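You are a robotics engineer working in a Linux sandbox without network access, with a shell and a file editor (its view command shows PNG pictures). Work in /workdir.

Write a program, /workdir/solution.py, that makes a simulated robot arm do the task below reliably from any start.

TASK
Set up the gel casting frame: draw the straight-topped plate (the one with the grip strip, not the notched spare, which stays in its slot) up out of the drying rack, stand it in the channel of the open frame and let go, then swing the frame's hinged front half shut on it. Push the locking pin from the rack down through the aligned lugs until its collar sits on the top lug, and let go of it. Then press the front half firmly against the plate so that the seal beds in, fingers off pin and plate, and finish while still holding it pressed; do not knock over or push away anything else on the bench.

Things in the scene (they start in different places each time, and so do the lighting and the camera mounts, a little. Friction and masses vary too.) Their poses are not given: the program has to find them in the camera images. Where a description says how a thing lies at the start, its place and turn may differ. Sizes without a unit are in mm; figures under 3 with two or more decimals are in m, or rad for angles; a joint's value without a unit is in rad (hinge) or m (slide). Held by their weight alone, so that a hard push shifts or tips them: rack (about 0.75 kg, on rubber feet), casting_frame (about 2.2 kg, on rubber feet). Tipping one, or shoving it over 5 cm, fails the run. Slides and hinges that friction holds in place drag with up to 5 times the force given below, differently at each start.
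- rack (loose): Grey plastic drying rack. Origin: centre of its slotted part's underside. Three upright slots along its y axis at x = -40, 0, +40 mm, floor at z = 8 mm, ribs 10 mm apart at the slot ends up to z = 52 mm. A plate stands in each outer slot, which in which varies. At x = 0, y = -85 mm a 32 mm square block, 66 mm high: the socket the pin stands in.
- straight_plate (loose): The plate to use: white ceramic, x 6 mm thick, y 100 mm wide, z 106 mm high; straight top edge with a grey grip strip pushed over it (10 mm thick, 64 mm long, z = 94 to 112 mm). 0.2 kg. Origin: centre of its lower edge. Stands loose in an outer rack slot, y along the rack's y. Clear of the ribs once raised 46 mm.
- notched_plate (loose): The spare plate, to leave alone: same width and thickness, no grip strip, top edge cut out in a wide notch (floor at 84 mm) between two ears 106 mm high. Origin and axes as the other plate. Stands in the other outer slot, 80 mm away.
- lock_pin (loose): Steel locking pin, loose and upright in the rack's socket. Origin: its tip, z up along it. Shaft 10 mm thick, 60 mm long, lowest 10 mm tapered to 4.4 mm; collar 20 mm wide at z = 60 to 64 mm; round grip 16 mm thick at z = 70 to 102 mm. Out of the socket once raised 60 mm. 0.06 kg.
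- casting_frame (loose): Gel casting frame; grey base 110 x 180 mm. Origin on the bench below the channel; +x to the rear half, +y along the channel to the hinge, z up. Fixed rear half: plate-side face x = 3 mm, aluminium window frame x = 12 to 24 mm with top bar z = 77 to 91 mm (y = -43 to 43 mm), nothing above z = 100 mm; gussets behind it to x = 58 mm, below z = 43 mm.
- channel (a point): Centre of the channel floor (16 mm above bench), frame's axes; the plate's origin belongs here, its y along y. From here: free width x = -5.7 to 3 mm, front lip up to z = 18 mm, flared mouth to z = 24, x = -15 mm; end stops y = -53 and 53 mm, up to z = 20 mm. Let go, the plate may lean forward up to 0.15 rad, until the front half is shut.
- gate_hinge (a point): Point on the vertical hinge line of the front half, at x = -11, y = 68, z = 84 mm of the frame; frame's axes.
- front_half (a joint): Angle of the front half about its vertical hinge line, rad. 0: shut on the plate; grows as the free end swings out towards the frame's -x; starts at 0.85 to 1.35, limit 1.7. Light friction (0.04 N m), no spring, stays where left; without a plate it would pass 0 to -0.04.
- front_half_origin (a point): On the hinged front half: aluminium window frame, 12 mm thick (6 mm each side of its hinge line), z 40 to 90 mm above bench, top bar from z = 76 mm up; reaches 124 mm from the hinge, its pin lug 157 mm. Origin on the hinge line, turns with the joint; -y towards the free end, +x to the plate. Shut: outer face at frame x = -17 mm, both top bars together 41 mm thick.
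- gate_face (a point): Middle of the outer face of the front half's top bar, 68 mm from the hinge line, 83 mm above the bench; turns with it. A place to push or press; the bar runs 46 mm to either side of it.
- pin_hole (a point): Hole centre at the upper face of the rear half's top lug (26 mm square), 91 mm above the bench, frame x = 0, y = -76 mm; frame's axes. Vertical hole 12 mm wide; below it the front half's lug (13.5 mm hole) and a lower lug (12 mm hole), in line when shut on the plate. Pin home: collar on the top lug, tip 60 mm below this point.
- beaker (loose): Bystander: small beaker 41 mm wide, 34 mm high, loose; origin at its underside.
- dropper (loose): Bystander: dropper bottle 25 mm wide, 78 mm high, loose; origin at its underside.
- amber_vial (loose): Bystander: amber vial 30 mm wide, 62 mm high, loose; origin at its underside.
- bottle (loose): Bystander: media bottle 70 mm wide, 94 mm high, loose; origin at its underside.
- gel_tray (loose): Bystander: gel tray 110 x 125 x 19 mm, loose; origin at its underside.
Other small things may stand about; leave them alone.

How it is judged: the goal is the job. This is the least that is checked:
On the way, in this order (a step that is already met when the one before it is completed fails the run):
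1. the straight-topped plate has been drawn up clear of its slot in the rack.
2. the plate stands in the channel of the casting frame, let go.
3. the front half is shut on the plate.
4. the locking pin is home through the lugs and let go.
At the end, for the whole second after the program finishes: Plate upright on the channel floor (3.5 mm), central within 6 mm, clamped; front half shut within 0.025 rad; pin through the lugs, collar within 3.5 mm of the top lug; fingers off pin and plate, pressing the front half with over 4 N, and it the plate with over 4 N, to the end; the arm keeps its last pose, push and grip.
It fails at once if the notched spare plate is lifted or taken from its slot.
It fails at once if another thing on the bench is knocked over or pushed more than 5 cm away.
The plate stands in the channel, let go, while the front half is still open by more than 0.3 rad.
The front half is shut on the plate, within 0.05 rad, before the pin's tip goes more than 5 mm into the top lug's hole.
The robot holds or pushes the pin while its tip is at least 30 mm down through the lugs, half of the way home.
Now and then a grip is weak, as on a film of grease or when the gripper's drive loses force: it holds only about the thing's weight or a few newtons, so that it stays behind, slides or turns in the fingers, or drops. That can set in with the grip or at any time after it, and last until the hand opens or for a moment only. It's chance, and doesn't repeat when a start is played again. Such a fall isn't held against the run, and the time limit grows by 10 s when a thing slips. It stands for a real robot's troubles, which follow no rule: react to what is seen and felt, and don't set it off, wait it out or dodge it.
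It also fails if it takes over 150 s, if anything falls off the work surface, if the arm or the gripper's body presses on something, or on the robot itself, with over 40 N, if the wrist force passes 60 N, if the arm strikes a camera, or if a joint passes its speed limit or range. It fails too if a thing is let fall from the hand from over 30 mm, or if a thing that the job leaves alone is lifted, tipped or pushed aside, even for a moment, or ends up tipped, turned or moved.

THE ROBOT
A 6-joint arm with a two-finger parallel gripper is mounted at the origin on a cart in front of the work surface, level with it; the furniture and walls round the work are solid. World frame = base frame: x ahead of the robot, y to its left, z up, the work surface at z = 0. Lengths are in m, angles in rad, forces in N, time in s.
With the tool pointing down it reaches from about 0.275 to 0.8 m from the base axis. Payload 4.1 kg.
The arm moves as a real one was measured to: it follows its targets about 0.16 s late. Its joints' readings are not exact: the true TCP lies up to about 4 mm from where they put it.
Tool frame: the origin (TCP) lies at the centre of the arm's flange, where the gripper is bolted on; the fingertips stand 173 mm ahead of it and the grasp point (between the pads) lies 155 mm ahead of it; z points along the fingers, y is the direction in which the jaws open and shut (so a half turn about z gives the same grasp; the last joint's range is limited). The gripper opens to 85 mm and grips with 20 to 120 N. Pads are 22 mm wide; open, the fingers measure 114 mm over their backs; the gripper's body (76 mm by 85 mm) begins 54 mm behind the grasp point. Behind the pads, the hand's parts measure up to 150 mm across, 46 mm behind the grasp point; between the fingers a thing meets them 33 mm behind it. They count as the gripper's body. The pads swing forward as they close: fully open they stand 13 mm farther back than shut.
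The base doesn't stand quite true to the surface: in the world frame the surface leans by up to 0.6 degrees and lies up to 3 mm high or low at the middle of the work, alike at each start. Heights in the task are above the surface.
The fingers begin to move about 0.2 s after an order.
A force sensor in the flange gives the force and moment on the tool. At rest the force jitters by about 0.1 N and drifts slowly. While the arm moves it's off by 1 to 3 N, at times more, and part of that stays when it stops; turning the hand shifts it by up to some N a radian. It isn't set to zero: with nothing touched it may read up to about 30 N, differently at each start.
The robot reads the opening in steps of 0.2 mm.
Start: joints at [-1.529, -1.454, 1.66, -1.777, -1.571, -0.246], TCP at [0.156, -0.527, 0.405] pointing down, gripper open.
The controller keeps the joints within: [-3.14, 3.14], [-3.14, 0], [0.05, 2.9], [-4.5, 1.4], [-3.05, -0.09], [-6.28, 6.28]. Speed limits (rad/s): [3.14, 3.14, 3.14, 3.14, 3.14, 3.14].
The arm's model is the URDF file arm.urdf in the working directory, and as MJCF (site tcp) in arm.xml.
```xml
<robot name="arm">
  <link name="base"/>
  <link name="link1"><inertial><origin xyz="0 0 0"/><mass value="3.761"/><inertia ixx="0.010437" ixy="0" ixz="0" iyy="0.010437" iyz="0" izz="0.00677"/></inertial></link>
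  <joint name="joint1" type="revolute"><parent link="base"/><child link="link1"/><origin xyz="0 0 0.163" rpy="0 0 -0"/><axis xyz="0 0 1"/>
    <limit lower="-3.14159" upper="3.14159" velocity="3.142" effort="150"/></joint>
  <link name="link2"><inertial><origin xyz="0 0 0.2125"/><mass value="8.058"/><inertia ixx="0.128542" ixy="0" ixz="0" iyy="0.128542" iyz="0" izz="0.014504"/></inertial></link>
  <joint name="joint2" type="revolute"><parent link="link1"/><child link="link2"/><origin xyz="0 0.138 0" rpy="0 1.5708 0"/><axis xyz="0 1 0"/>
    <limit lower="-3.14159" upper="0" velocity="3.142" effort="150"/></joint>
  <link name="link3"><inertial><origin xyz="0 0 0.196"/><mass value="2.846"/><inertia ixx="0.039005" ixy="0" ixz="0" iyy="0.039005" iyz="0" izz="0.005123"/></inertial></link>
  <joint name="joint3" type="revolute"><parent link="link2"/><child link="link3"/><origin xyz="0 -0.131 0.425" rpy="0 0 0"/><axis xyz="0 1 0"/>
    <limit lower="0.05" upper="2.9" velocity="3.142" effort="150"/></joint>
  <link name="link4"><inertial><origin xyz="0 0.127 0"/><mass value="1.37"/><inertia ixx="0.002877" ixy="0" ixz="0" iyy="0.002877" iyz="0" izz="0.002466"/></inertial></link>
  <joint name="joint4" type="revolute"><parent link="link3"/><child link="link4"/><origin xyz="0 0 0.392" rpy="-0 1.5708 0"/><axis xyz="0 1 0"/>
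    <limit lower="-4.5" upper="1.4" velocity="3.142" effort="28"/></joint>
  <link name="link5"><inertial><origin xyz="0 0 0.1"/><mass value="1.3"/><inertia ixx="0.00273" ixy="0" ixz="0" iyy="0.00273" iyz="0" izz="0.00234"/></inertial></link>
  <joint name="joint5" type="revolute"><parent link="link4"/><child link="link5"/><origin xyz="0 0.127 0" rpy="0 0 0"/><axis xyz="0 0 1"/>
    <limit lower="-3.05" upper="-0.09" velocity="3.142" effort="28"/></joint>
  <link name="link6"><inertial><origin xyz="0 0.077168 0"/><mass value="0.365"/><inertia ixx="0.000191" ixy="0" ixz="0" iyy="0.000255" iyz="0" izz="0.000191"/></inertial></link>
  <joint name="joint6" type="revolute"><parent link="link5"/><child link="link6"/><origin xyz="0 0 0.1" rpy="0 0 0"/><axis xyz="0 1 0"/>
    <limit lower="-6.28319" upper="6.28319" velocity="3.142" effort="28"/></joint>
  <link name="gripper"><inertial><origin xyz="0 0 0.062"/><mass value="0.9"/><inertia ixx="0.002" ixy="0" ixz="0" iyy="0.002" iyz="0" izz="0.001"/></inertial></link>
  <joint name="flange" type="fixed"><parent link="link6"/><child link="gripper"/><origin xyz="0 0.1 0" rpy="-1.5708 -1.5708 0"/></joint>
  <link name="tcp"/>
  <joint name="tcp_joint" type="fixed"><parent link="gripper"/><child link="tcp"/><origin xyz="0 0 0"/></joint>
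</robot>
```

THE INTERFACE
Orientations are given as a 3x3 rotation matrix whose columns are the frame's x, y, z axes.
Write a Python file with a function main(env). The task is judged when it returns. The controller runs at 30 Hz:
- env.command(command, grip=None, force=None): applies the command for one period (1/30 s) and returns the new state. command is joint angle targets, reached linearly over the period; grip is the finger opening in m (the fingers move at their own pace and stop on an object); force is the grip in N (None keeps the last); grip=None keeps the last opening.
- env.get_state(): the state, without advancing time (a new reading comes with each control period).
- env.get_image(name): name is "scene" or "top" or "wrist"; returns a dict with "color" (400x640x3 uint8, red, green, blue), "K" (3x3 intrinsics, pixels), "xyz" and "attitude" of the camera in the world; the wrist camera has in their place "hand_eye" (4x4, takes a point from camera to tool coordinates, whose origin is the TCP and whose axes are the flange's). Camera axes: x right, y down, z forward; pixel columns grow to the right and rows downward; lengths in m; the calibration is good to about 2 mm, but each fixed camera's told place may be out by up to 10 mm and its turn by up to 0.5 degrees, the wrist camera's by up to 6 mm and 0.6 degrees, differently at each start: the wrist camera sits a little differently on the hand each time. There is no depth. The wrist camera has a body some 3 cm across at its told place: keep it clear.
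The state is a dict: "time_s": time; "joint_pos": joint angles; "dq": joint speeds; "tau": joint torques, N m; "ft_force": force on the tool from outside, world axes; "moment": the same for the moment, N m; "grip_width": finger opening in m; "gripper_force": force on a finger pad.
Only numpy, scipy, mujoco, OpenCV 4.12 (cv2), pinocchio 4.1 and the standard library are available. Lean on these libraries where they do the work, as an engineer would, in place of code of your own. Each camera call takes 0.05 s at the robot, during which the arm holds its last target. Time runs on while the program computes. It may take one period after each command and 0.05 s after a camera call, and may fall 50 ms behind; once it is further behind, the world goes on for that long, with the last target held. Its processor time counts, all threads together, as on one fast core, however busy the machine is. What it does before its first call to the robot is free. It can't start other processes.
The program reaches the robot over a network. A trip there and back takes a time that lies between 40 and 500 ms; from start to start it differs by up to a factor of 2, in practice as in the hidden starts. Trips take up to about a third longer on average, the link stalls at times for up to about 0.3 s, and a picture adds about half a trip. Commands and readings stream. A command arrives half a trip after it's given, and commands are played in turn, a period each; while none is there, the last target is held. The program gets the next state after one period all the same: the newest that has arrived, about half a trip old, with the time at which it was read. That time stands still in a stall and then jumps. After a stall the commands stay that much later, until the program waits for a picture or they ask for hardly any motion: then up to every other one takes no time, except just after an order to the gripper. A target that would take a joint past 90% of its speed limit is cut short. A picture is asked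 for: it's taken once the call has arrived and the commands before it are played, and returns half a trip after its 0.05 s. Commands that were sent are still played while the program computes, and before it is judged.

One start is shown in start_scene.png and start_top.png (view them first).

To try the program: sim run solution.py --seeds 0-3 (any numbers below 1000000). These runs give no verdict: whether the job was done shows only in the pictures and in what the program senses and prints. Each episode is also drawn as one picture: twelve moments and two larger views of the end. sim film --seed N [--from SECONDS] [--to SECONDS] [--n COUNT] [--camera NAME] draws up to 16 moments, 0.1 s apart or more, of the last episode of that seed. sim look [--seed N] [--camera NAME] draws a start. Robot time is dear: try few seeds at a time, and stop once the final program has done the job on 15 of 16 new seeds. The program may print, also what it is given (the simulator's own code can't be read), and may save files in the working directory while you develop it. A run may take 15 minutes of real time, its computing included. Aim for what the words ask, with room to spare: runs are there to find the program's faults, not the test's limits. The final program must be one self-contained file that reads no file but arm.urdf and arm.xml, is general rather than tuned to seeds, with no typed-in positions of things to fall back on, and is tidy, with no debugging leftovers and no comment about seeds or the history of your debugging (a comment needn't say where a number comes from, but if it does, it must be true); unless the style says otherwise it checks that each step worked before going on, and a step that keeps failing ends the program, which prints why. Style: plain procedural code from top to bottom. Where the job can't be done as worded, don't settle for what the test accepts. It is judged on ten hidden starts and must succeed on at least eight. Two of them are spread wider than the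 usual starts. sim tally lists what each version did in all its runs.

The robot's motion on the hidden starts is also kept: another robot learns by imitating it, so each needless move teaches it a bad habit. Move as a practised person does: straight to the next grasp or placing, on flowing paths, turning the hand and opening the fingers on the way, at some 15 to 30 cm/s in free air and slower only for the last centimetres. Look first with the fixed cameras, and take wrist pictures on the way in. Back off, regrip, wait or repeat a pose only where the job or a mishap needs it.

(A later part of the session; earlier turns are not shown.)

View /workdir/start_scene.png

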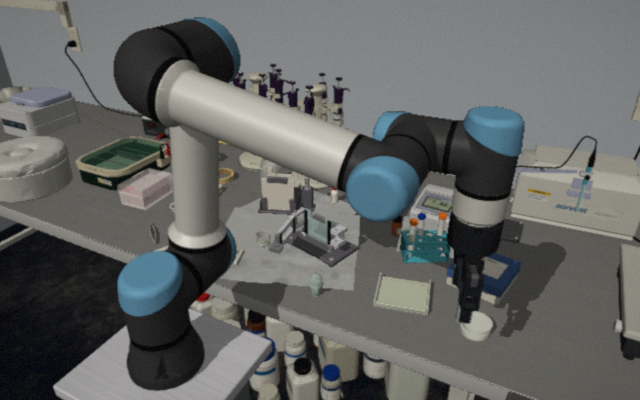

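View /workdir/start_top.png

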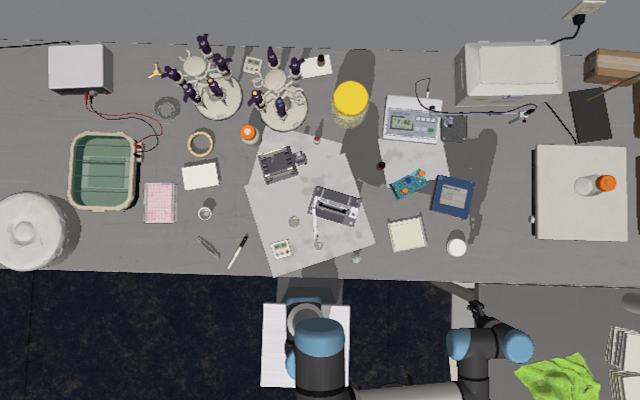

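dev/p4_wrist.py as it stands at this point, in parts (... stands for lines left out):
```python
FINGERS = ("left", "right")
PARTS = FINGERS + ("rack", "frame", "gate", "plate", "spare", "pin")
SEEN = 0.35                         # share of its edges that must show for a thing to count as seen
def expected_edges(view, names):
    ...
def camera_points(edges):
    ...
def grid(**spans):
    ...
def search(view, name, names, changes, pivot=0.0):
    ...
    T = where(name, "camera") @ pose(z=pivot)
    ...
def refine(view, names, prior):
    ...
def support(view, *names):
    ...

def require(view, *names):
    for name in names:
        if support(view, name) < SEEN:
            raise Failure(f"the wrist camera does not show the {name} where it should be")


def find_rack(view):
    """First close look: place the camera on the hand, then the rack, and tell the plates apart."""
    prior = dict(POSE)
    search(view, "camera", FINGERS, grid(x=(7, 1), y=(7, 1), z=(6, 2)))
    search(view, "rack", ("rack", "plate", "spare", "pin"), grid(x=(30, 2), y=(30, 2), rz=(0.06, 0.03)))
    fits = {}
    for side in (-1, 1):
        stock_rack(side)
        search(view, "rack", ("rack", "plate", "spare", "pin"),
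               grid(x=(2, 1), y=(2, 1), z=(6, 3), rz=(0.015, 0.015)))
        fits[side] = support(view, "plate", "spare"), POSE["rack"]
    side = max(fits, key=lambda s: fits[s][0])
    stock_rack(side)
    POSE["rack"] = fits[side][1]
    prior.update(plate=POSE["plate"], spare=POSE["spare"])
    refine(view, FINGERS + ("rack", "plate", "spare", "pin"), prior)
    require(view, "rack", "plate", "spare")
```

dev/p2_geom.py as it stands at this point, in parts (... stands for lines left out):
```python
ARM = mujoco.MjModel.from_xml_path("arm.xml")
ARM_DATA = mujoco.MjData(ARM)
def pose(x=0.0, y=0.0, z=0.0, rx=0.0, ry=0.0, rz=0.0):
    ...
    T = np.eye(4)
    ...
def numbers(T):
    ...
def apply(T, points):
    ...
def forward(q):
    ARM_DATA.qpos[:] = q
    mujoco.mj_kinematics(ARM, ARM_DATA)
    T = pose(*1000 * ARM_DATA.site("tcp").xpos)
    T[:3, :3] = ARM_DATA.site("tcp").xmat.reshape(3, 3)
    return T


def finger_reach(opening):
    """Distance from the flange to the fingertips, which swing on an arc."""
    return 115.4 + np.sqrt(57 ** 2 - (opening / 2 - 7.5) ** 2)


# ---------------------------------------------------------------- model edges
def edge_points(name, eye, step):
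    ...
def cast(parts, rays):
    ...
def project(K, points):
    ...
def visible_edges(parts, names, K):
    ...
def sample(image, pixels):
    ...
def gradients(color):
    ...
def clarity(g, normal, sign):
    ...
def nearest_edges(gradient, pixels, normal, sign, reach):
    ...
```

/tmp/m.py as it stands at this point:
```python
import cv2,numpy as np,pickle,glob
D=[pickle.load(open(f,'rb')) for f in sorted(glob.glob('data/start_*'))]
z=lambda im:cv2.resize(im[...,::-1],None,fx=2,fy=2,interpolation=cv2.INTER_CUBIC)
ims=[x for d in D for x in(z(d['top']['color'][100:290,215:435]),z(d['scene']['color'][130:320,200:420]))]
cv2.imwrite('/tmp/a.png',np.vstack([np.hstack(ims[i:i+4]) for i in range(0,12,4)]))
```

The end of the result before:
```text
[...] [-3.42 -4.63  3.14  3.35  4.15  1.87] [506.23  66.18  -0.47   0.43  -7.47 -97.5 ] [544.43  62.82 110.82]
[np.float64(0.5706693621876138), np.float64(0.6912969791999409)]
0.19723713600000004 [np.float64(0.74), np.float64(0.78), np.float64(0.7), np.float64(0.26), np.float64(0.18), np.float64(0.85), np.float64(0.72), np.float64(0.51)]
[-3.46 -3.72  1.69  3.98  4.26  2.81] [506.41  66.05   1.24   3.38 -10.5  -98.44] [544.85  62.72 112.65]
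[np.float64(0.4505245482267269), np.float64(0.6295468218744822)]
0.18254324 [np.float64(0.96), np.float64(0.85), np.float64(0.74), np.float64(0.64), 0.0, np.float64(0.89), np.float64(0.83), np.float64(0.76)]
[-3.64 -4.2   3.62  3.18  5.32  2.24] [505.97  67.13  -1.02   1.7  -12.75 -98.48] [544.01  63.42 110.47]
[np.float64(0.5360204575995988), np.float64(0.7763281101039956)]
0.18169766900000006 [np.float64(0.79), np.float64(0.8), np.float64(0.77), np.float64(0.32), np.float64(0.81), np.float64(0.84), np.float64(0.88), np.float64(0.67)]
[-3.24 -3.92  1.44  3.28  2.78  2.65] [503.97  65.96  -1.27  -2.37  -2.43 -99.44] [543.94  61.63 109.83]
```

```bash
cd /workdir; python - <<'E'
s=open('dev/p3_top.py').read().replace('[:4]]','[:6]]');open('dev/p3_top.py','w').write(s)
s=open('dev/p4_wrist.py').read()
s=s[:s.index('def find_rack')]+'''def find_rack(view):
    """First close look: place the camera on the hand, then the rack, and tell the plates apart."""
    names = ("rack", "plate", "spare", "pin")
    prior, spread = dict(POSE), COVARIANCE.copy()
    search(view, "camera", FINGERS, grid(x=(7, 1), y=(7, 1), z=(6, 2)))
    search(view, "rack", names, grid(x=(30, 2), y=(30, 2), rz=(0.06, 0.03)))
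    search(view, "rack", names, grid(x=(2, 1), y=(2, 1), z=(6, 3), rz=(0.015, 0.015)))
    start, fits = dict(POSE), []
    for side in (-1, 1):
        POSE.update(start)
        COVARIANCE[:] = spread
        stock_rack(side)
        prior.update(plate=POSE["plate"], spare=POSE["spare"])
        refine(view, FINGERS + names, prior)
        fits.append((support(view, "plate", "spare"), dict(POSE), COVARIANCE.copy()))
    _, poses, COVARIANCE[:] = max(fits, key=lambda fit: fit[0])
    POSE.update(poses)
    require(view, "rack", "plate", "spare")
'''
open('dev/p4_wrist.py','w').write(s)
s=open('dev/p2_geom.py').read().replace('def finger_reach','''def inverse(T, q):
    """Joint angles near q that put the flange at T."""
    jacobian = np.zeros((6, 6))
    for _ in range(20):
        now = forward(q)
        error = np.r_[(T - now)[:3, 3] / 1000, numbers(T @ np.linalg.inv(now))[3:]]
        if np.abs(error).max() < 1e-6 and (np.clip(q, *ARM.jnt_range.T) == q).all():
            return q
        mujoco.mj_comPos(ARM, ARM_DATA)
        mujoco.mj_jacSite(ARM, ARM_DATA, jacobian[:3], jacobian[3:], ARM.site("tcp").id)
        q = q + np.linalg.solve(jacobian, error)
    raise Failure("the arm cannot reach a pose that the job needs")


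def finger_reach''')
open('dev/p2_geom.py','w').write(s)
E
cat > dev/p5_move.py <<'E'


# ---------------------------------------------------------------- arm, gripper and camera

RATE = 30
GRASP = pose(z=155)                 # grasp point in the flange's frame; paths are given for it
DOWN = pose(rz=-np.pi / 2) @ pose(rx=np.pi)     # fingers down, jaws along x, camera on the -y side
TURN_SPEED = 1.0
SENT = {}                           # the last joint target, under "q"


def send(env, q, opening=None, force=None):
    SENT["q"] = q
    return env.command(q, grip=None if opening is None else opening / 1000, force=force)


def here():
    return forward(SENT["q"]) @ GRASP


def width(state):
    return 1000 * state["grip_width"]


def move(env, legs, blend=0.5, stop=None):
    """Take the grasp point along legs (pose, speed in mm/s[, finger opening]) in one flowing move.

    Corners and changes of speed are rounded over `blend` seconds. Gives False, having halted,
    as soon as stop(state) holds.
    """
    start = here()
    knots, times = [np.zeros(6)], [0.0]
    for T, speed, *_ in legs:
        knots.append(numbers(np.linalg.inv(start) @ T))
        way = knots[-1] - knots[-2]
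        times.append(times[-1] + max(np.linalg.norm(way[:3]) / speed,
                                     np.linalg.norm(way[3:]) / TURN_SPEED, 1e-3))
    lags = np.linspace(0, blend, 41)
    window = np.hanning(41) / np.hanning(41).sum()
    for t in np.arange(1, (times[-1] + blend) * RATE + 1) / RATE:
        point = [np.interp(t - lags, times, column) @ window for column in np.transpose(knots)]
        openings = [leg[2] for leg, begin in zip(legs, times) if len(leg) > 2 and t > begin]
        q = inverse(start @ pose(*point) @ np.linalg.inv(GRASP), SENT["q"])
        step = q - SENT["q"]
        state = send(env, q, openings[-1] if openings else None)
        if stop and stop(state):
            for share in np.linspace(1, 0, 2 + int(np.abs(step).max() / 0.003))[1:-1]:
                send(env, SENT["q"] + share * step)
            return False
    return True


def arrive(env):
    """Hold the target until the readings have caught up with it."""
    for _ in range(2 * RATE):
        state = send(env, SENT["q"])
        if np.abs(state["joint_pos"] - SENT["q"]).max() < 1e-3 and np.abs(state["dq"]).max() < 0.005:
            break
    return state


def close_fingers(env, force):
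    """Close until the fingers have stopped on something, or on each other."""
    widths = {}
    for _ in range(3 * RATE):
        state = send(env, SENT["q"], 0, force)
        widths[state["time_s"]] = width(state)
        still = len(widths) > 3 and np.ptp(list(widths.values())[-3:]) < 0.3
        if still and (state["gripper_force"] > 0.5 * force or width(state) < 1):
            break
    return state


def open_fingers(env, opening):
    """Open, and wait until the fingers are off what they held."""
    free = min(width(env.get_state()) + 3, opening - 1)
    for _ in range(3 * RATE):
        if width(send(env, SENT["q"], opening)) > free:
            return
    raise Failure("the fingers do not open")


def look(env):
    """Take a wrist picture once the arm is at rest, and note where the hand and fingers were."""
    for _ in range(5):
        send(env, SENT["q"])
    picture = env.get_image("wrist")
    state = send(env, SENT["q"])
    POSE["hand"] = forward(SENT["q"])
    if "camera" not in POSE:
        mount = picture["hand_eye"].copy()
        mount[:3, 3] *= 1000
        place("camera", "hand", mount, (3.5, 3.5, 3.5, 0.006, 0.006, 0.006))
    finger = pose(0, width(state) / 2, finger_reach(width(state)))
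    place("left", "hand", finger, (0.2, 0.2, 0.3, 0.008, 0, 0))
    place("right", "hand", pose(rz=np.pi) @ finger, (0.2, 0.2, 0.3, 0.008, 0, 0))
    # The arm's own errors differ from pose to pose, and touching a thing may have shifted it.
    loosen("bench", (0.4, 0.4, 0.4, 0.0005, 0.0005, 0.0005))
    for name in ("rack", "frame"):
        loosen(name, (0.3, 0.3, 0, 0, 0, 0.003))
    return {"K": picture["K"], "gradient": gradients(picture["color"])}
E
cat > dev/p6_job.py <<'E'


# ---------------------------------------------------------------- the job

FAST, BRISK = 280, 150              # mm/s in free air, and close to things
HOLD = {"plate": pose(z=101) @ DOWN, "pin": pose(z=86) @ DOWN}      # grasp point on the thing
THICKNESS = {"plate": 10, "pin": 16}
OPENING = 40
GRIP_FORCE = 30


def holding_at(name, T):
    """Pose of the grasp point that puts the held thing at T, given in the casting frame."""
    return where("frame") @ T @ np.linalg.inv(POSE[name]) @ GRASP


def fetch(env, name, over):
    """Grip the thing, draw it up and carry it to `over` in the frame. False if the grip fails."""
    grip = where(name) @ HOLD[name]
    move(env, [(grip @ pose(z=-32), BRISK, OPENING), (grip, 100)], 0.35)
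    state = close_fingers(env, GRIP_FORCE)
    if abs(width(state) - THICKNESS[name]) > 2.5:
        return False
    place(name, "hand", GRASP @ np.linalg.inv(HOLD[name]), (1, 2, 2, 0.02, 0.01, 0.005))
    top = grip @ pose(z=-125)
    return move(env, [(grip @ pose(z=-55), 120), (top, 220), (holding_at(name, over), FAST)],
                stop=lambda state: width(state) < THICKNESS[name] - 3)


def main(env):
    survey(env.get_image("top"))
    SENT["q"] = np.array(env.get_state()["joint_pos"])
    move(env, [(where("plate") @ pose(0, -8, 72) @ HOLD["plate"], FAST, OPENING)], 0.7)
    find_rack(look(env))
    if not fetch(env, "plate", CHANNEL @ pose(-8, 0, 108)):
        raise Failure('lost')
    view = look(env)
    prior = dict(POSE)
    search(view, "frame", ("frame",), grid(x=(12, 1.5), y=(12, 1.5), rz=(0.06, 0.015)))
    search(view, "gate", ("gate",), grid(rz=(0.2, 0.008)))
    refine(view, PARTS, prior)
    rest = env.get_state()["ft_force"]
    legs = [(holding_at("plate", CHANNEL @ pose(x, 0, z)), speed) for x, z, speed in
            ((-7, 90, BRISK), (-2, 30, BRISK), (-1.3, 3, 40), (-1.3, -1, 8))]
    move(env, legs, 0.35, lambda state: np.linalg.norm(state["ft_force"] - rest) > 8)
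    arrive(env)
    open_fingers(env, 50)
    place("plate", "frame", CHANNEL @ pose(-1.3), (1, 2, 1, 0.005, 0.05, 0.01))
    a0 = gate_angle()
    def push(a, gap=0, z=82):
        tilt = 0.3 * np.clip(1 - a / a0, 0, 1)
        tip = apply(HINGE @ pose(rz=-a), np.array([-6 - gap - 11 * abs(np.sin(a)) - 7 * np.cos(a), -106, z]))
        return where("frame") @ pose(*tip, ry=-tilt) @ DOWN @ pose(z=-17)
    move(env, [(here() @ pose(z=-48), BRISK), (push(a0, 10, 140), FAST)])
    view = look(env)
    prior = dict(POSE)
    search(view, "plate", ("plate",), grid(ry=(0.18, 0.01), y=(3, 1.5)))
    refine(view, PARTS, prior)
    a0 = gate_angle()
    rest = env.get_state()["ft_force"]
    legs = [(push(a0, 10, 130), 15, 0), (push(a0, 10), BRISK)] + [(push(a), 110) for a in np.linspace(a0, 0.2, 12)] + [(push(0.03), 50), (push(-0.012), 8)]
    move(env, legs, 0.35, lambda state: np.linalg.norm(state["ft_force"] - rest) > 9)
    arrive(env)
    move(env, [(push(0, 10, 90), BRISK), (push(0, 14, 160), FAST), (where("pin") @ pose(z=80) @ HOLD["pin"], FAST, OPENING)])
    view = look(env)
    refine(view, PARTS, dict(POSE))
    if not fetch(env, "pin", PIN_HOME @ pose(z=112)):
        raise Failure('lost')
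    move(env, [(holding_at("pin", PIN_HOME @ pose(z=75)), BRISK)])
    view = look(env)
    place("gate", "frame", HINGE, (0, 0, 0, 0, 0, 0.03))
    place("plate", "frame", CHANNEL, (0.5, 2, 1, 0.005, 0.01, 0.005))
    refine(view, PARTS, dict(POSE))
    rest = env.get_state()["ft_force"]
    legs = [(holding_at("pin", PIN_HOME @ pose(z=z)), speed) for z, speed in ((64, 60), (3, 35), (-1, 8))]
    move(env, legs, 0.35, lambda state: np.linalg.norm(state["ft_force"] - rest) > 12)
    arrive(env)
    open_fingers(env, 65)
    place("pin", "frame", PIN_HOME, (0.5, 0.5, 3, 0.01, 0.01, 0))
    move(env, [(here() @ pose(z=-42), BRISK), (where("frame") @ pose(3.5, -45, 160) @ DOWN, BRISK)])
    view = look(env)
    refine(view, PARTS, dict(POSE))
    rest = env.get_state()["ft_force"]
    move(env, [(where("frame") @ pose(3.5, 0, 135) @ DOWN, BRISK), (where("frame") @ pose(3.5, 0, 106) @ DOWN, 100), (where("frame") @ pose(3.5, 0, 97.5) @ DOWN, 30)], 0.35, lambda state: np.linalg.norm(state["ft_force"] - rest) > 8)
    close_fingers(env, 30)
    arrive(env)
E
sed -i 's/top = grip @ pose(z=-125)/top = grip @ pose(z=-125 if name == "plate" else -138)/' dev/p6_job.py
cat > dev/tail.py <<'E'

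import pickle as _pk, time as _tm, traceback as _tb
np.set_printoptions(precision=1,suppress=True,linewidth=170)
_main,_refine=main,refine
_L=dict(img=[],st=[],ov=[],mv=[])
class _Env:
    def __init__(s,e):s.e=e
    def get_state(s):return s.e.get_state()
    def command(s,q,grip=None,force=None):
        st=s.e.command(q,grip=grip,force=force);_L['st'].append((q,grip,st));return st
    def get_image(s,n):
        im=s.e.get_image(n);_L['img'].append((n,im,len(_L['st'])));return im
def refine(view,names,prior):
    _refine(view,names,prior);_L['ov'].append((len(_L['img'])-1,dict(POSE),dict(PARENT)))
def main(env):
    _L['s0']=env.get_state()
    try:_main(_Env(env))
    except Exception:print(_tb.format_exc())
    f='data/run_%d.pkl'%(_tm.time()*1000%1e9);_pk.dump(_L,open(f,'wb'));print(f)
E
cat > dev/build.sh <<'E'
cd /workdir; cat dev/p[1-6]_*.py > solution.py; cat solution.py dev/tail.py > dev/dbg.py
E
cat > dev/show.py <<'E'
import sys,pickle
exec(open('solution.py').read())
np.set_printoptions(precision=1,suppress=True,linewidth=170);k=np.array([1,1,1,1e3,1e3,1e3])
def show(L,trace=None,out='/tmp/a.png'):
    ims=[];last={o[0]:o for o in L['ov']}
    for i,(n,im,j) in enumerate(L['img']):
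        c=im['color'];z=(255*np.clip(c[...,::-1]/np.percentile(c,99.5),0,1)**.7).astype(np.uint8)
        if i in last:
            POSE.update(last[i][1]);PARENT.update(last[i][2]);v=dict(K=im['K'],gradient=gradients(c))
            print(i,'t%.1f'%L['st'][j][2]['time_s'],' '.join(f'{p} {support(v,p):.2f}' for p in PARTS),'| gate %.3f'%gate_angle(),'cam',POSE['camera'][:3,3],'frame',numbers(where('frame'))*k)
            print('     ',*[f"{p}@{PARENT[p]} {numbers(HOLD[p]@np.linalg.inv(GRASP)@POSE[p] if PARENT[p]=='hand' else POSE[p])*k}" for p in('plate','pin')])
        z=cv2.resize(z[:,120:520],None,fx=1.6,fy=1.6,interpolation=cv2.INTER_CUBIC)
        if i in last:
            e=expected_edges(v,PARTS)
            for p,o in zip(project(im['K'],camera_points(e)),e['owner']):
                x,y=np.int32((p-(120,0)+.5)*1.6)
                if 0<=x<640:z[y,x]=(0,0,255) if o in('plate','pin') else(0,200,0)
        if i:ims.append(z)
    while len(ims)%3:ims.append(ims[0]*0)
    cv2.imwrite(out,np.vstack([np.hstack(ims[i:i+3]) for i in range(0,len(ims),3)]))
    if trace:
        F=np.linalg.inv(where('frame'));f0=L['st'][L['img'][1][2]][2]['ft_force']
        for q,g,s in L['st'][::int(trace[2])]:
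            if trace[0]<s['time_s']<trace[1]:print('%.2f'%s['time_s'],(F@forward(q)@GRASP)[:3,3],(F@forward(s['joint_pos'])@GRASP)[:3,3],F[:3,:3]@(s['ft_force']-f0),'%.1f %.1f'%(width(s),s['gripper_force']))
if __name__=='__main__':show(pickle.load(open(sys.argv[1],'rb')),[float(a) for a in sys.argv[2:]])
E
sh dev/build.sh; sim run dev/dbg.py --seeds 0; python dev/show.py $(ls -t data/run_*|head -1) 5 60 5
```

View /tmp/a.png

```text
seed 0: ran (42.57 s, 0.81 s of it while the program computed)
  peaks (forces smoothed over 0.04 s; joint_speed as a share of its limit): {'wrist_N': 12.16, 'joint_speed': 0.26}
  printed:
    data/run_216999331.pkl
seed 0 drawn, picture: /workdir/pics/film_8_0.png
1 run
1 t5.2 left 0.88 right 0.88 rack 0.71 frame 0.36 gate 0.00 plate 0.78 spare 0.82 pin 0.74 | gate 0.920 cam [83.   4.6 35. ] frame [ 599.4 -161.     0.7   -1.2  -10.    61. ]
      plate@rack [39.9 -0.6  8.   0.  -6.2 -2.2] pin@rack [ -0.4 -85.    6.   -1.1  -3.5   0. ]
2 t10.6 left 0.93 right 0.92 rack 0.61 frame 0.81 gate 0.75 plate 0.70 spare 0.00 pin 0.00 | gate 0.914 cam [83.5  4.6 35.4] frame [ 598.3 -162.5   -0.8    5.3  -16.    57.8]
      plate@hand [-0.2  1.3 -0.8  7.9  3.1  0.4] pin@rack [ -0.3 -85.    6.   -2.7  -1.6  -0. ]
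3 t16.5 left 0.90 right 0.82 rack 0.76 frame 0.71 gate 0.78 plate 0.70 spare 0.00 pin 0.00 | gate 0.917 cam [83.4  4.4 35.3] frame [ 597.4 -162.6   -1.4    6.8  -16.3   59.7]
      plate@frame [-0.6 -0.8 15.5 -1.   8.   4.2] pin@rack [ -0.3 -85.    6.   -3.7  -1.6  -0. ]
4 t24.4 left 0.81 right 0.82 rack 0.61 frame 0.58 gate 0.04 plate 0.53 spare 0.71 pin 0.62 | gate 0.917 cam [83.5  4.5 35.4] frame [ 598.3 -161.5   -1.1    8.1  -17.2   60.8]
      plate@frame [-0.7 -0.9 15.6 -0.8  8.5  3.2] pin@rack [ -0.3 -84.9   6.   -1.7  -1.7  -0. ]
5 t30.6 left 0.88 right 0.82 rack 0.00 frame 0.40 gate 0.59 plate 0.00 spare 0.00 pin 0.70 | gate -0.013 cam [83.5  4.5 35.6] frame [ 598.6 -162.    -1.6    8.9  -16.8   62.2]
      plate@frame [ 0.   0.  16.  -0.   0.2 -0. ] pin@hand [ 0.3 -0.8 -0.2 -4.4 -1.4  0. ]
6 t38.3 left 0.87 right 0.79 rack 0.70 frame 0.74 gate 0.60 plate 0.47 spare 0.00 pin 0.59 | gate -0.008 cam [83.5  4.5 35.6] frame [ 600.  -161.8   -1.6    9.   -17.8   66.6]
      plate@frame [-0.3 -0.1 16.2 -0.  -9.5 -3.1] pin@frame [  0.2 -76.   30.6   0.3   1.2   0. ]
5.59 [-37.  223.8 180.9] [-37.  223.7 181.5] [-0.4  0.1 -0.1] 40.1 0.0
5.72 [-37.6 225.4 167.6] [-37.  223.7 181.5] [-0.1  0.   0.2] 40.1 0.0
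5.91 [-38.4 228.  144. ] [-37.  223.7 181.5] [-0.1  0.2 -0.1] 40.1 0.0
6.10 [-38.7 228.5 125.8] [-37.  223.7 181.5] [-0.   0.3  0.2] 40.1 0.0
6.23 [-38.7 228.3 111.9] [-37.  223.8 181. ] [-0.  -0.4  0.5] 40.1 0.0
6.42 [-38.7 228.3 109.4] [-37.2 225.  171.1] [-0.6  0.4  0.9] 40.1 0.0
6.59 [-38.7 228.3 109.4] [-38.  227.3 149.8] [0.2 0.3 0.3] 40.1 0.0
6.70 [-38.7 228.3 109.4] [-38.4 228.1 136.9] [1.6 0.7 0.6] 40.1 0.0
6.93 [-38.7 228.3 109.4] [-38.7 228.3 115.3] [0.5 0.5 0.7] 40.1 0.0
7.08 [-38.7 228.3 109.4] [-38.7 228.3 110.5] [0.3 0.4 0.4] 40.1 0.0
7.27 [-38.7 228.3 109.4] [-38.7 228.3 109.5] [0.2 0.9 0.4] 29.1 0.0
7.42 [-38.7 228.3 109.4] [-38.7 228.3 109.5] [-0.1  0.6  1.1] 9.4 32.4
7.59 [-38.7 228.3 109.9] [-38.7 228.3 109.5] [0.2 0.5 1.6] 9.4 32.5
7.76 [-38.7 228.4 117.4] [-38.7 228.3 109.5] [0.3 0.7 1.5] 9.4 32.5
7.88 [-38.6 228.6 135.4] [-38.7 228.3 109.5] [0.1 0.1 1.7] 9.4 32.5
8.10 [-38.6 228.8 156.4] [-38.7 228.3 109.5] [0.5 0.8 1.8] 9.4 32.5
8.25 [-38.6 229.1 185.3] [-38.8 228.3 109.6] [ 0.4  0.1 -1.5] 9.4 32.0
8.43 [-38.  225.5 218. ] [-38.9 228.4 115.5] [-0.  -0.2 -2.3] 9.4 32.0
8.60 [-34.1 198.7 232.3] [-38.7 228.5 130.8] [ 0.8 -0.6 -2.7] 9.4 32.0
8.70 [-27.9 153.9 232. ] [-38.7 228.6 142.4] [ 0.3  0.1 -1.8] 9.4 32.0
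8.93 [-21.4 107.7 230.6] [-38.5 228.9 177.7] [-1.2  0.3 -2.3] 9.4 32.0
9.10 [-14.9  61.5 229.2] [-37.7 225.9 209.1] [-0.   1.5 -1.7] 9.4 32.0
9.24 [ -9.1  20.6 227.9] [-35.3 209.6 226.4] [ 0.2  2.2 -1. ] 9.4 32.0
9.40 [ -6.8   4.1 227.4] [-30.2 173.8 231.4] [-1.   0.7 -0.7] 9.4 32.0
9.53 [ -6.7   3.2 227.4] [-25.1 138.1 231.2] [ 0.6  0.9 -1.9] 9.4 32.0
10.62 [ -6.7   3.2 227.4] [ -6.8   3.2 227.1] [-0.8  1.3 -1.5] 9.4 32.0
10.85 [ -7.    2.6 224.1] [ -6.8   3.2 227.1] [-0.7  1.3 -1.7] 9.4 32.0
11.03 [ -7.8   0.1 204. ] [ -6.8   3.2 227.1] [-0.7  1.2 -1.5] 9.4 32.0
11.19 [ -6.1  -0.3 179.1] [ -6.8   3.2 227.2] [-0.7  1.3 -1.5] 9.4 32.0
11.32 [ -4.2  -0.4 155.4] [ -6.8   3.2 227.1] [-0.8  1.4 -1.6] 9.4 32.0
11.53 [ -3.5  -0.5 143.5] [ -6.9   2.7 224.4] [-0.7  1.4 -0. ] 9.4 32.0
11.68 [ -3.3  -0.5 136.8] [ -7.4   0.9 210.8] [-0.4  0.5 -0. ] 9.4 32.0
11.87 [ -3.1  -0.5 130.2] [ -6.3  -0.2 185.2] [-1.7  1.1 -1.8] 9.4 32.0
12.03 [ -3.   -0.6 123.8] [ -4.7  -0.4 161.6] [-0.6  0.7 -2.5] 9.4 32.0
12.21 [ -2.9  -0.6 120.8] [ -3.8  -0.4 146.1] [-0.8  0.9 -1.4] 9.4 32.0
12.34 [ -2.9  -0.6 119.4] [ -3.5  -0.5 139.7] [-0.8  1.6 -0.8] 9.4 32.0
12.53 [ -3.   -0.6 118.1] [ -3.3  -0.5 132.3] [-0.5  1.4 -1.5] 9.4 32.0
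12.71 [ -3.   -0.6 117.7] [ -3.1  -0.5 125.3] [-0.4  1.  -1.2] 9.4 32.0
12.87 [ -3.   -0.6 117.7] [ -3.1  -0.5 121.5] [-0.5  0.8 -1.2] 9.4 32.0
13.03 [ -3.   -0.6 117.7] [ -3.1  -0.5 119.7] [-0.3  0.7 -1. ] 9.4 32.0
13.19 [ -3.   -0.6 117.7] [ -3.1  -0.5 118.4] [-0.3  1.1 -1.1] 9.4 32.0
13.38 [ -3.   -0.6 117.7] [ -2.9  -0.5 118. ] [-1.7  2.3  4.6] 9.4 32.9
13.53 [ -3.   -0.6 117.7] [ -2.9  -0.5 118. ] [-2.1  2.3  5.3] 9.4 33.0
13.62 [ -3.   -0.6 117.7] [ -2.8  -0.5 118. ] [-2.1  2.6  5.2] 9.4 33.0
13.80 [ -3.   -0.6 117.7] [ -2.8  -0.5 118. ] [-2.4  2.4  5.1] 9.4 33.0
14.01 [ -3.   -0.6 117.7] [ -2.9  -0.5 118. ] [-2.4  2.6  5.2] 9.4 33.0
14.19 [ -3.   -0.6 117.7] [ -2.9  -0.6 117.8] [-1.   0.6  0.9] 21.5 0.0
14.35 [ -3.   -0.6 120.3] [ -3.   -0.6 117.7] [-1.1  0.7  1.1] 45.2 0.0
14.54 [ -3.   -0.4 135.8] [ -3.   -0.6 117.7] [-1.1  0.7  0.9] 50.1 0.0
14.71 [ -8.8   1.3 156.6] [ -2.9  -0.6 117.7] [-1.   0.8  0.9] 50.1 0.0
14.84 [-39.    8.8 162.8] [ -3.   -0.6 117.7] [-1.2  0.6  0.8] 50.1 0.0
15.04 [-82.3  19.5 160.2] [ -3.1  -0.5 120.8] [-1.5  0.8 -0.2] 50.1 0.0
15.20 [-109.6   26.2  158.3] [ -3.2  -0.4 133.9] [-0.4  0.4  0.2] 50.1 0.0
15.32 [-113.9   27.3  158. ] [ -6.2   0.5 148.5] [-0.3  1.3  0.1] 50.1 0.0
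15.53 [-113.9   27.3  158. ] [-35.5   7.7 161.3] [0.  0.5 0.4] 50.1 0.0
16.66 [-113.9   27.3  157.9] [-113.9   27.3  158. ] [-0.5  1.1  0.7] 50.1 0.0
16.83 [-114.1   27.2  156.6] [-113.9   27.3  158. ] [-0.6  1.2  0.5] 50.1 0.0
17.00 [-114.3   27.2  154.1] [-113.9   27.3  158. ] [-0.5  1.1  0.7] 50.1 0.0
17.15 [-114.6   27.1  151.6] [-113.9   27.3  158. ] [-0.8  0.9  0.5] 50.1 0.0
17.32 [-114.9   27.   149.1] [-113.9   27.3  157.9] [-0.6  1.   0.1] 46.5 0.0
17.48 [-115.1   27.   138.7] [-114.    27.2  156.7] [-0.9  0.2 -0.1] 23.1 0.0
17.63 [-115.1   26.8  114.9] [-114.2   27.2  155.1] [-1.1  0.9 -0.6] 0.9 0.0
17.83 [-110.8   20.6  100.2] [-114.5   27.1  152.4] [-1.1  1.8  0.5] 0.0 0.0
17.98 [-101.5    5.6   99.4] [-114.8   27.1  150.1] [-0.7  1.1  1.1] 0.0 0.0
18.16 [-90.1  -8.7  99.4] [-114.8   26.9  142.5] [-0.8  1.2  0.9] 0.0 0.0
18.31 [-76.3 -20.6  99.3] [-114.8   26.8  125.3] [-1.1  0.4  0.9] 0.0 0.0
18.44 [-60.7 -29.7  99.1] [-113.7   25.   109.2] [-1.1  1.8  0.6] 0.0 0.0
18.67 [-48.9 -34.2  98.9] [-104.    10.1  100.1] [-1.3  2.7  0.4] -0.0 0.5
18.80 [-40.8 -36.3  98.8] [-95.7  -1.3  99.4] [-1.4  3.2  0.9] -0.0 0.5
19.00 [-35.1 -37.7  98.7] [-80.4 -16.7  99.1] [-1.9  1.5  0.7] -0.0 0.5
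19.09 [-33.5 -38.   98.7] [-72.3 -22.5  99. ] [-1.5  1.8  0.4] -0.0 0.5
19.33 [-32.1 -38.2  98.7] [-52.7 -32.6  98.8] [-2.5  1.5  0.5] -0.0 0.4
19.48 [-31.  -38.3  98.7] [-44.4 -35.2  98.7] [-1.8  2.2  1.3] -0.0 0.4
19.67 [-30.7 -38.4  98.7] [-37.  -37.1  98.6] [-2.   2.7  1.6] -0.0 0.4
19.82 [-30.7 -38.4  98.7] [-34.4 -37.6  98.5] [-8.3  4.3  4.7] -0.0 3.7
19.95 [-30.7 -38.4  98.7] [-33.5 -37.9  98.4] [-12.    4.    6.7] -0.0 5.6
20.09 [-30.7 -38.4  98.7] [-32.4 -38.2  98.4] [-11.4   3.8   6. ] -0.0 5.6
20.31 [-30.7 -38.4  98.7] [-31.4 -38.4  98.4] [-11.9   3.1   5.5] -0.0 5.6
20.45 [-30.7 -38.4  98.7] [-31.3 -38.4  98.4] [-11.6   2.6   5.6] -0.0 5.6
20.65 [-30.7 -38.4  98.7] [-31.3 -38.4  98.4] [-11.5   2.7   5.6] -0.0 5.6
20.83 [-30.7 -38.4  98.7] [-31.3 -38.4  98.4] [-11.6   2.5   5.9] -0.0 5.6
21.00 [-30.7 -38.4  98.7] [-31.3 -38.4  98.4] [-11.7   2.5   5.5] -0.0 5.6
21.10 [-30.7 -38.4  98.7] [-31.3 -38.4  98.4] [-11.7   2.7   5.7] -0.0 5.6
21.33 [-30.7 -38.4  98.7] [-31.3 -38.4  98.4] [-11.2   2.5   5.4] -0.0 5.6
21.46 [-30.7 -38.4  98.7] [-31.3 -38.4  98.4] [-11.5   2.9   5.2] -0.0 5.6
21.66 [-30.7 -38.4  98.7] [-31.3 -38.4  98.4] [-11.6   2.7   5.4] -0.0 5.6
21.83 [-31.2 -38.4  99. ] [-31.3 -38.4  98.4] [-11.6   2.8   5.5] -0.0 5.6
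21.97 [-36.8 -38.2 108.4] [-31.3 -38.4  98.4] [-11.4   2.5   5.6] -0.0 5.6
22.14 [-43.6 -37.3 141.4] [-31.3 -38.4  98.4] [-11.3   2.7   5.6] -0.0 5.6
22.15 [-49.5 -21.3 170.8] [-31.3 -38.4  98.4] [-11.8   2.9   5.4] -0.0 5.6
22.50 [-59.6  18.6 175.4] [-31.9 -38.4  99. ] [-0.8  1.2  0.6] -0.0 0.2
22.62 [-70.8  63.9 174.3] [-33.  -38.3 101.3] [-0.9  0.9  1.6] 0.0 0.0
22.79 [-81.8 109.  173.3] [-36.3 -38.1 107.7] [ 0.1  1.7 -0. ] 0.0 0.0
23.00 [-90.2 143.1 172.5] [-43.4 -35.7 143.3] [-1.6 -0.2  2.2] 12.1 0.0
23.17 [-92.4 151.9 172.3] [-50.  -16.8 168. ] [-1.   0.7  1.9] 37.0 0.0
23.32 [-92.4 152.  172.3] [-58.7  17.5 173.9] [0.1 0.4 1.4] 40.1 0.0
24.44 [-92.4 152.  172.3] [-92.4 152.  172.3] [ 1.2 -0.4  0.3] 40.1 0.0
24.58 [-92.4 152.  166.3] [-92.4 152.  172.3] [ 1.4 -0.5  0.2] 40.1 0.0
24.77 [-92.6 152.3 143.6] [-92.4 152.  172.3] [ 1.  -0.2  0.4] 40.1 0.0
24.88 [-92.8 152.4 121.1] [-92.4 152.  172.3] [ 1.1 -0.3  0.2] 40.1 0.0
25.11 [-92.8 152.4 103.9] [-92.4 152.  172. ] [ 1.1 -0.2  0.1] 40.1 0.0
25.27 [-92.8 152.3  93.2] [-92.2 152.  164. ] [0.5 0.2 2. ] 40.1 0.0
25.42 [-92.8 152.3  92.5] [-92.4 152.1 146.8] [0.8 1.1 1.1] 40.1 0.0
25.61 [-92.8 152.3  92.5] [-92.6 152.3 121.9] [1.  0.2 0.2] 40.1 0.0
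25.77 [-92.8 152.3  92.5] [-92.7 152.3 104.6] [0.1 0.7 1. ] 40.1 0.0
25.93 [-92.8 152.3  92.5] [-92.8 152.4  95.4] [0.6 0.2 0.9] 40.1 0.0
26.11 [-92.8 152.3  92.5] [-92.8 152.3  92.7] [0.9 0.2 1.7] 40.1 0.0
26.26 [-92.8 152.3  92.5] [-92.8 152.3  92.5] [0.7 0.2 1.2] 24.2 0.0
26.40 [-92.8 152.3  92.5] [-92.6 152.3  92.7] [0.3 0.3 4.5] 15.1 32.0
26.58 [-92.8 152.3  93.5] [-92.6 152.3  92.7] [0.2 0.1 3.3] 15.5 16.4
26.76 [-92.8 152.4 103.5] [-92.6 152.3  92.7] [ 0.6 -0.2  3.5] 15.7 7.8
26.92 [-92.8 152.5 122.5] [-92.6 152.3  92.7] [ 0.6 -0.1  3.7] 15.7 7.8
26.92 [-92.8 152.5 144.4] [-92.6 152.3  92.7] [ 0.6 -0.1  3.7] 15.7 7.8
27.26 [-92.7 152.7 175.2] [-92.8 152.3  93.4] [ 0.8  0.4 -0.2] 15.7 5.8
27.44 [-91.8 150.6 209.8] [-92.8 152.4  95.5] [ 0.7  0.4 -0.2] 15.7 7.6
27.58 [-83.4 129.4 228.3] [-92.9 152.4 100.9] [ 0.5  0.8 -0.9] 15.7 7.6
27.73 [-67.1  88.4 230.2] [-92.8 152.4 114. ] [-0.4  0.2 -0.9] 15.7 7.6
27.88 [-49.8  45.  230.1] [-92.7 152.5 133.1] [ 0.1  0.8 -1. ] 15.7 7.6
28.10 [-32.6   1.7 229.9] [-92.5 152.5 169. ] [ 1.   0.4 -0.1] 15.7 7.6
28.23 [-15.6 -41.  229.8] [-91.8 151.4 195.8] [-0.1  1.2 -0.7] 15.7 7.6
28.42 [ -4.2 -69.8 229.7] [-85.3 135.5 222.3] [-1.4  1.8  1.3] 15.7 7.6
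28.42 [ -2.  -75.3 229.7] [-85.3 135.5 222.3] [-1.4  1.8  1.3] 15.7 7.6
28.76 [ -2.  -75.3 229.5] [-53.8  56.5 230.2] [-0.3  1.4  0.4] 15.7 7.6
28.93 [ -2.  -75.3 222.8] [-36.6  13.3 230.2] [0.4 0.6 0.4] 15.7 7.6
29.11 [ -2.  -75.3 204.1] [-21.9 -24.2 230. ] [-0.9  1.7  0.2] 15.7 7.6
29.27 [ -2.  -75.3 193.5] [ -9.  -57.2 229.8] [-0.3  0.8 -0.2] 15.7 7.6
29.43 [ -2.  -75.3 192.7] [ -3.5 -71.8 229.5] [-0.3  0.7  0.3] 15.7 7.6
29.61 [ -2.  -75.3 192.7] [ -2.2 -74.9 229. ] [-1.   1.8 -0.5] 15.7 7.6
30.72 [ -2.  -75.4 192.1] [ -2.1 -75.3 192.6] [-0.3  1.5  0.4] 15.7 7.6
30.89 [ -1.9 -75.5 185.3] [ -2.1 -75.3 192.6] [-0.3  1.3  0.5] 15.7 7.6
31.08 [ -1.8 -75.6 177.7] [ -2.1 -75.3 192.6] [-0.2  1.2  0.3] 15.7 7.6
31.22 [ -1.8 -75.6 171.9] [ -2.1 -75.3 192.6] [-0.1  1.2  0.5] 15.7 7.6
31.38 [ -1.8 -75.6 166. ] [ -2.  -75.4 192.2] [-0.4  1.2  0.4] 15.7 7.6
31.58 [ -1.8 -75.6 160.2] [ -1.9 -75.5 185.8] [-1.   1.1  0.2] 15.7 7.6
31.75 [ -1.8 -75.6 154.4] [ -1.8 -75.6 178.6] [-1.   1.5  0.5] 15.7 7.6
31.82 [ -1.8 -75.6 148.5] [ -1.8 -75.6 176.1] [-0.3  1.2  0.8] 15.7 7.6
32.04 [ -1.8 -75.6 142.7] [ -1.6 -75.6 168.7] [1.7 1.8 0.8] 15.7 8.8
32.16 [ -1.8 -75.6 136.9] [ -1.6 -75.6 165.4] [1.3 1.2 1.4] 15.7 8.9
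32.41 [ -1.8 -75.6 131. ] [ -1.6 -75.6 159.6] [1.8 2.3 0.8] 15.7 7.9
32.57 [ -1.8 -75.6 125.2] [ -1.6 -75.6 154.7] [1.8 0.8 1.1] 15.7 7.8
32.74 [ -1.8 -75.6 120.5] [ -1.5 -75.6 148.7] [2.1 2.2 1.5] 15.7 7.8
32.92 [ -1.8 -75.6 118.7] [ -1.5 -75.6 142.6] [1.6 1.  1.2] 15.7 7.8
32.99 [ -1.8 -75.6 117.4] [ -1.5 -75.6 140. ] [2.2 1.3 1.3] 15.7 7.8
33.24 [ -1.8 -75.6 116.4] [ -1.5 -75.6 131.3] [3.2 1.  0.6] 15.7 7.7
33.39 [ -1.8 -75.6 116.3] [ -1.5 -75.6 126.1] [2.8 2.  1.8] 15.7 7.7
33.55 [ -1.8 -75.6 116.3] [ -1.4 -75.6 121.6] [3.4 1.5 0.5] 15.7 7.6
33.72 [ -1.8 -75.6 116.3] [ -1.4 -75.6 119.4] [4.1 1.4 1.2] 15.7 7.4
33.89 [ -1.8 -75.6 116.3] [ -1.4 -75.6 117.9] [3.8 1.1 4.4] 15.7 8.3
34.08 [ -1.8 -75.6 116.3] [ -1.2 -75.8 117.5] [ 2.   1.7 10.8] 15.9 8.7
34.24 [ -1.8 -75.6 116.3] [ -1.2 -75.9 117.5] [ 1.5  1.7 11.6] 15.9 8.0
34.42 [ -1.8 -75.6 116.3] [ -1.2 -75.9 117.5] [ 1.1  1.6 11.5] 15.9 8.0
34.58 [ -1.8 -75.6 116.3] [ -1.2 -75.9 117.5] [ 1.5  1.3 11.4] 15.9 8.0
34.71 [ -1.8 -75.6 116.3] [ -1.2 -75.9 117.5] [ 1.4  1.6 11.5] 15.9 8.0
34.90 [ -1.8 -75.6 116.3] [ -1.2 -75.9 117.5] [ 1.1  1.3 11.5] 15.9 8.0
35.02 [ -1.8 -75.6 116.3] [ -1.2 -75.9 117.5] [ 1.3  1.5 11.4] 15.9 8.0
35.25 [ -1.8 -75.6 116.3] [ -1.2 -75.9 117.5] [ 1.2  1.7 11.9] 15.9 8.0
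35.38 [ -1.8 -75.6 116.3] [ -1.2 -75.9 117.5] [ 1.5  1.7 11.3] 15.9 8.0
35.58 [ -1.8 -75.6 116.3] [ -1.2 -75.9 117.5] [ 1.2  1.7 11.6] 15.9 8.0
35.73 [ -1.8 -75.6 116.3] [ -1.2 -75.9 117.5] [ 1.8  1.7 11.6] 15.9 8.0
35.88 [ -1.8 -75.6 116.3] [ -1.2 -75.9 117.5] [ 1.3  1.4 11.2] 15.9 8.0
36.03 [ -1.8 -75.6 116.3] [ -1.2 -75.9 117.5] [ 1.2  1.7 11.5] 15.9 8.0
36.24 [ -1.8 -75.6 116.3] [ -1.8 -75.7 116.5] [-0.3  1.1  0.8] 32.9 0.0
36.42 [ -1.8 -75.7 120.7] [ -1.8 -75.6 116.3] [-0.5  1.5  0.5] 59.0 0.0
36.56 [ -1.7 -75.4 138.6] [ -1.9 -75.7 116.3] [-0.1  1.3  0.4] 65.0 0.0
36.73 [ -0.7 -67.3 155.5] [ -1.9 -75.6 116.2] [-0.4  1.6  0.6] 65.0 0.0
36.91 [  1.3 -50.9 159.7] [ -1.9 -75.6 116.3] [-0.1  1.3  0.4] 65.0 0.0
37.04 [  2.  -45.2 160. ] [ -1.9 -75.6 117.6] [-0.3  0.7 -0.6] 65.0 0.0
37.20 [  2.  -45.1 160.1] [ -1.9 -75.6 127. ] [-0.6 -0.6 -0. ] 65.0 0.0
38.35 [  2.  -45.1 160.1] [  2.  -45.1 160.1] [-0.6  0.8  0.5] 65.0 0.0
38.50 [  2.2 -39.8 157.1] [  2.  -45.1 160.1] [-0.5  0.8  0.5] 65.0 0.0
38.67 [  2.8 -20.  146.1] [  2.  -45.1 160.1] [-0.7  0.9  0.5] 65.0 0.0
38.80 [  3.4  -2.6 133.1] [  2.  -45.1 160.1] [-0.6  0.9  0.5] 65.0 0.0
39.02 [  3.5   0.  117. ] [  2.  -44.9 159.9] [-0.5  0.6  0.7] 65.0 0.0
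39.19 [  3.5   0.  104.7] [  2.3 -38.3 156.2] [-1.2  0.4  0.3] 65.0 0.0
39.33 [ 3.5  0.  99.5] [  2.8 -23.8 148.1] [-1.1  2.6  1.2] 65.0 0.0
39.48 [ 3.5  0.  97.5] [  3.4  -8.7 137.7] [-1.6  2.3  0.9] 65.0 0.0
39.67 [ 3.5  0.  97.5] [  3.6  -1.  120.5] [-1.4  1.   1.1] 65.0 0.0
39.87 [ 3.5  0.  97.5] [  3.5  -0.1 106.2] [-0.8  1.4  0.6] 65.0 0.0
40.02 [ 3.5  0.  97.5] [  3.5  -0.  101.4] [-0.3  1.1  0.5] 65.0 0.0
40.19 [ 3.5  0.  97.5] [ 3.5  0.  98.3] [-0.3  1.3  0.9] 65.0 0.0
40.37 [ 3.5  0.  97.5] [ 3.5  0.  97.6] [-0.6  1.2  1. ] 65.0 0.0
40.53 [ 3.5  0.  97.5] [ 3.5  0.  97.5] [-0.6  1.2  0.8] 52.0 0.0
40.68 [ 3.5  0.  97.5] [ 3.3 -0.  97.7] [-4.5  2.   6.6] 40.3 31.7
```

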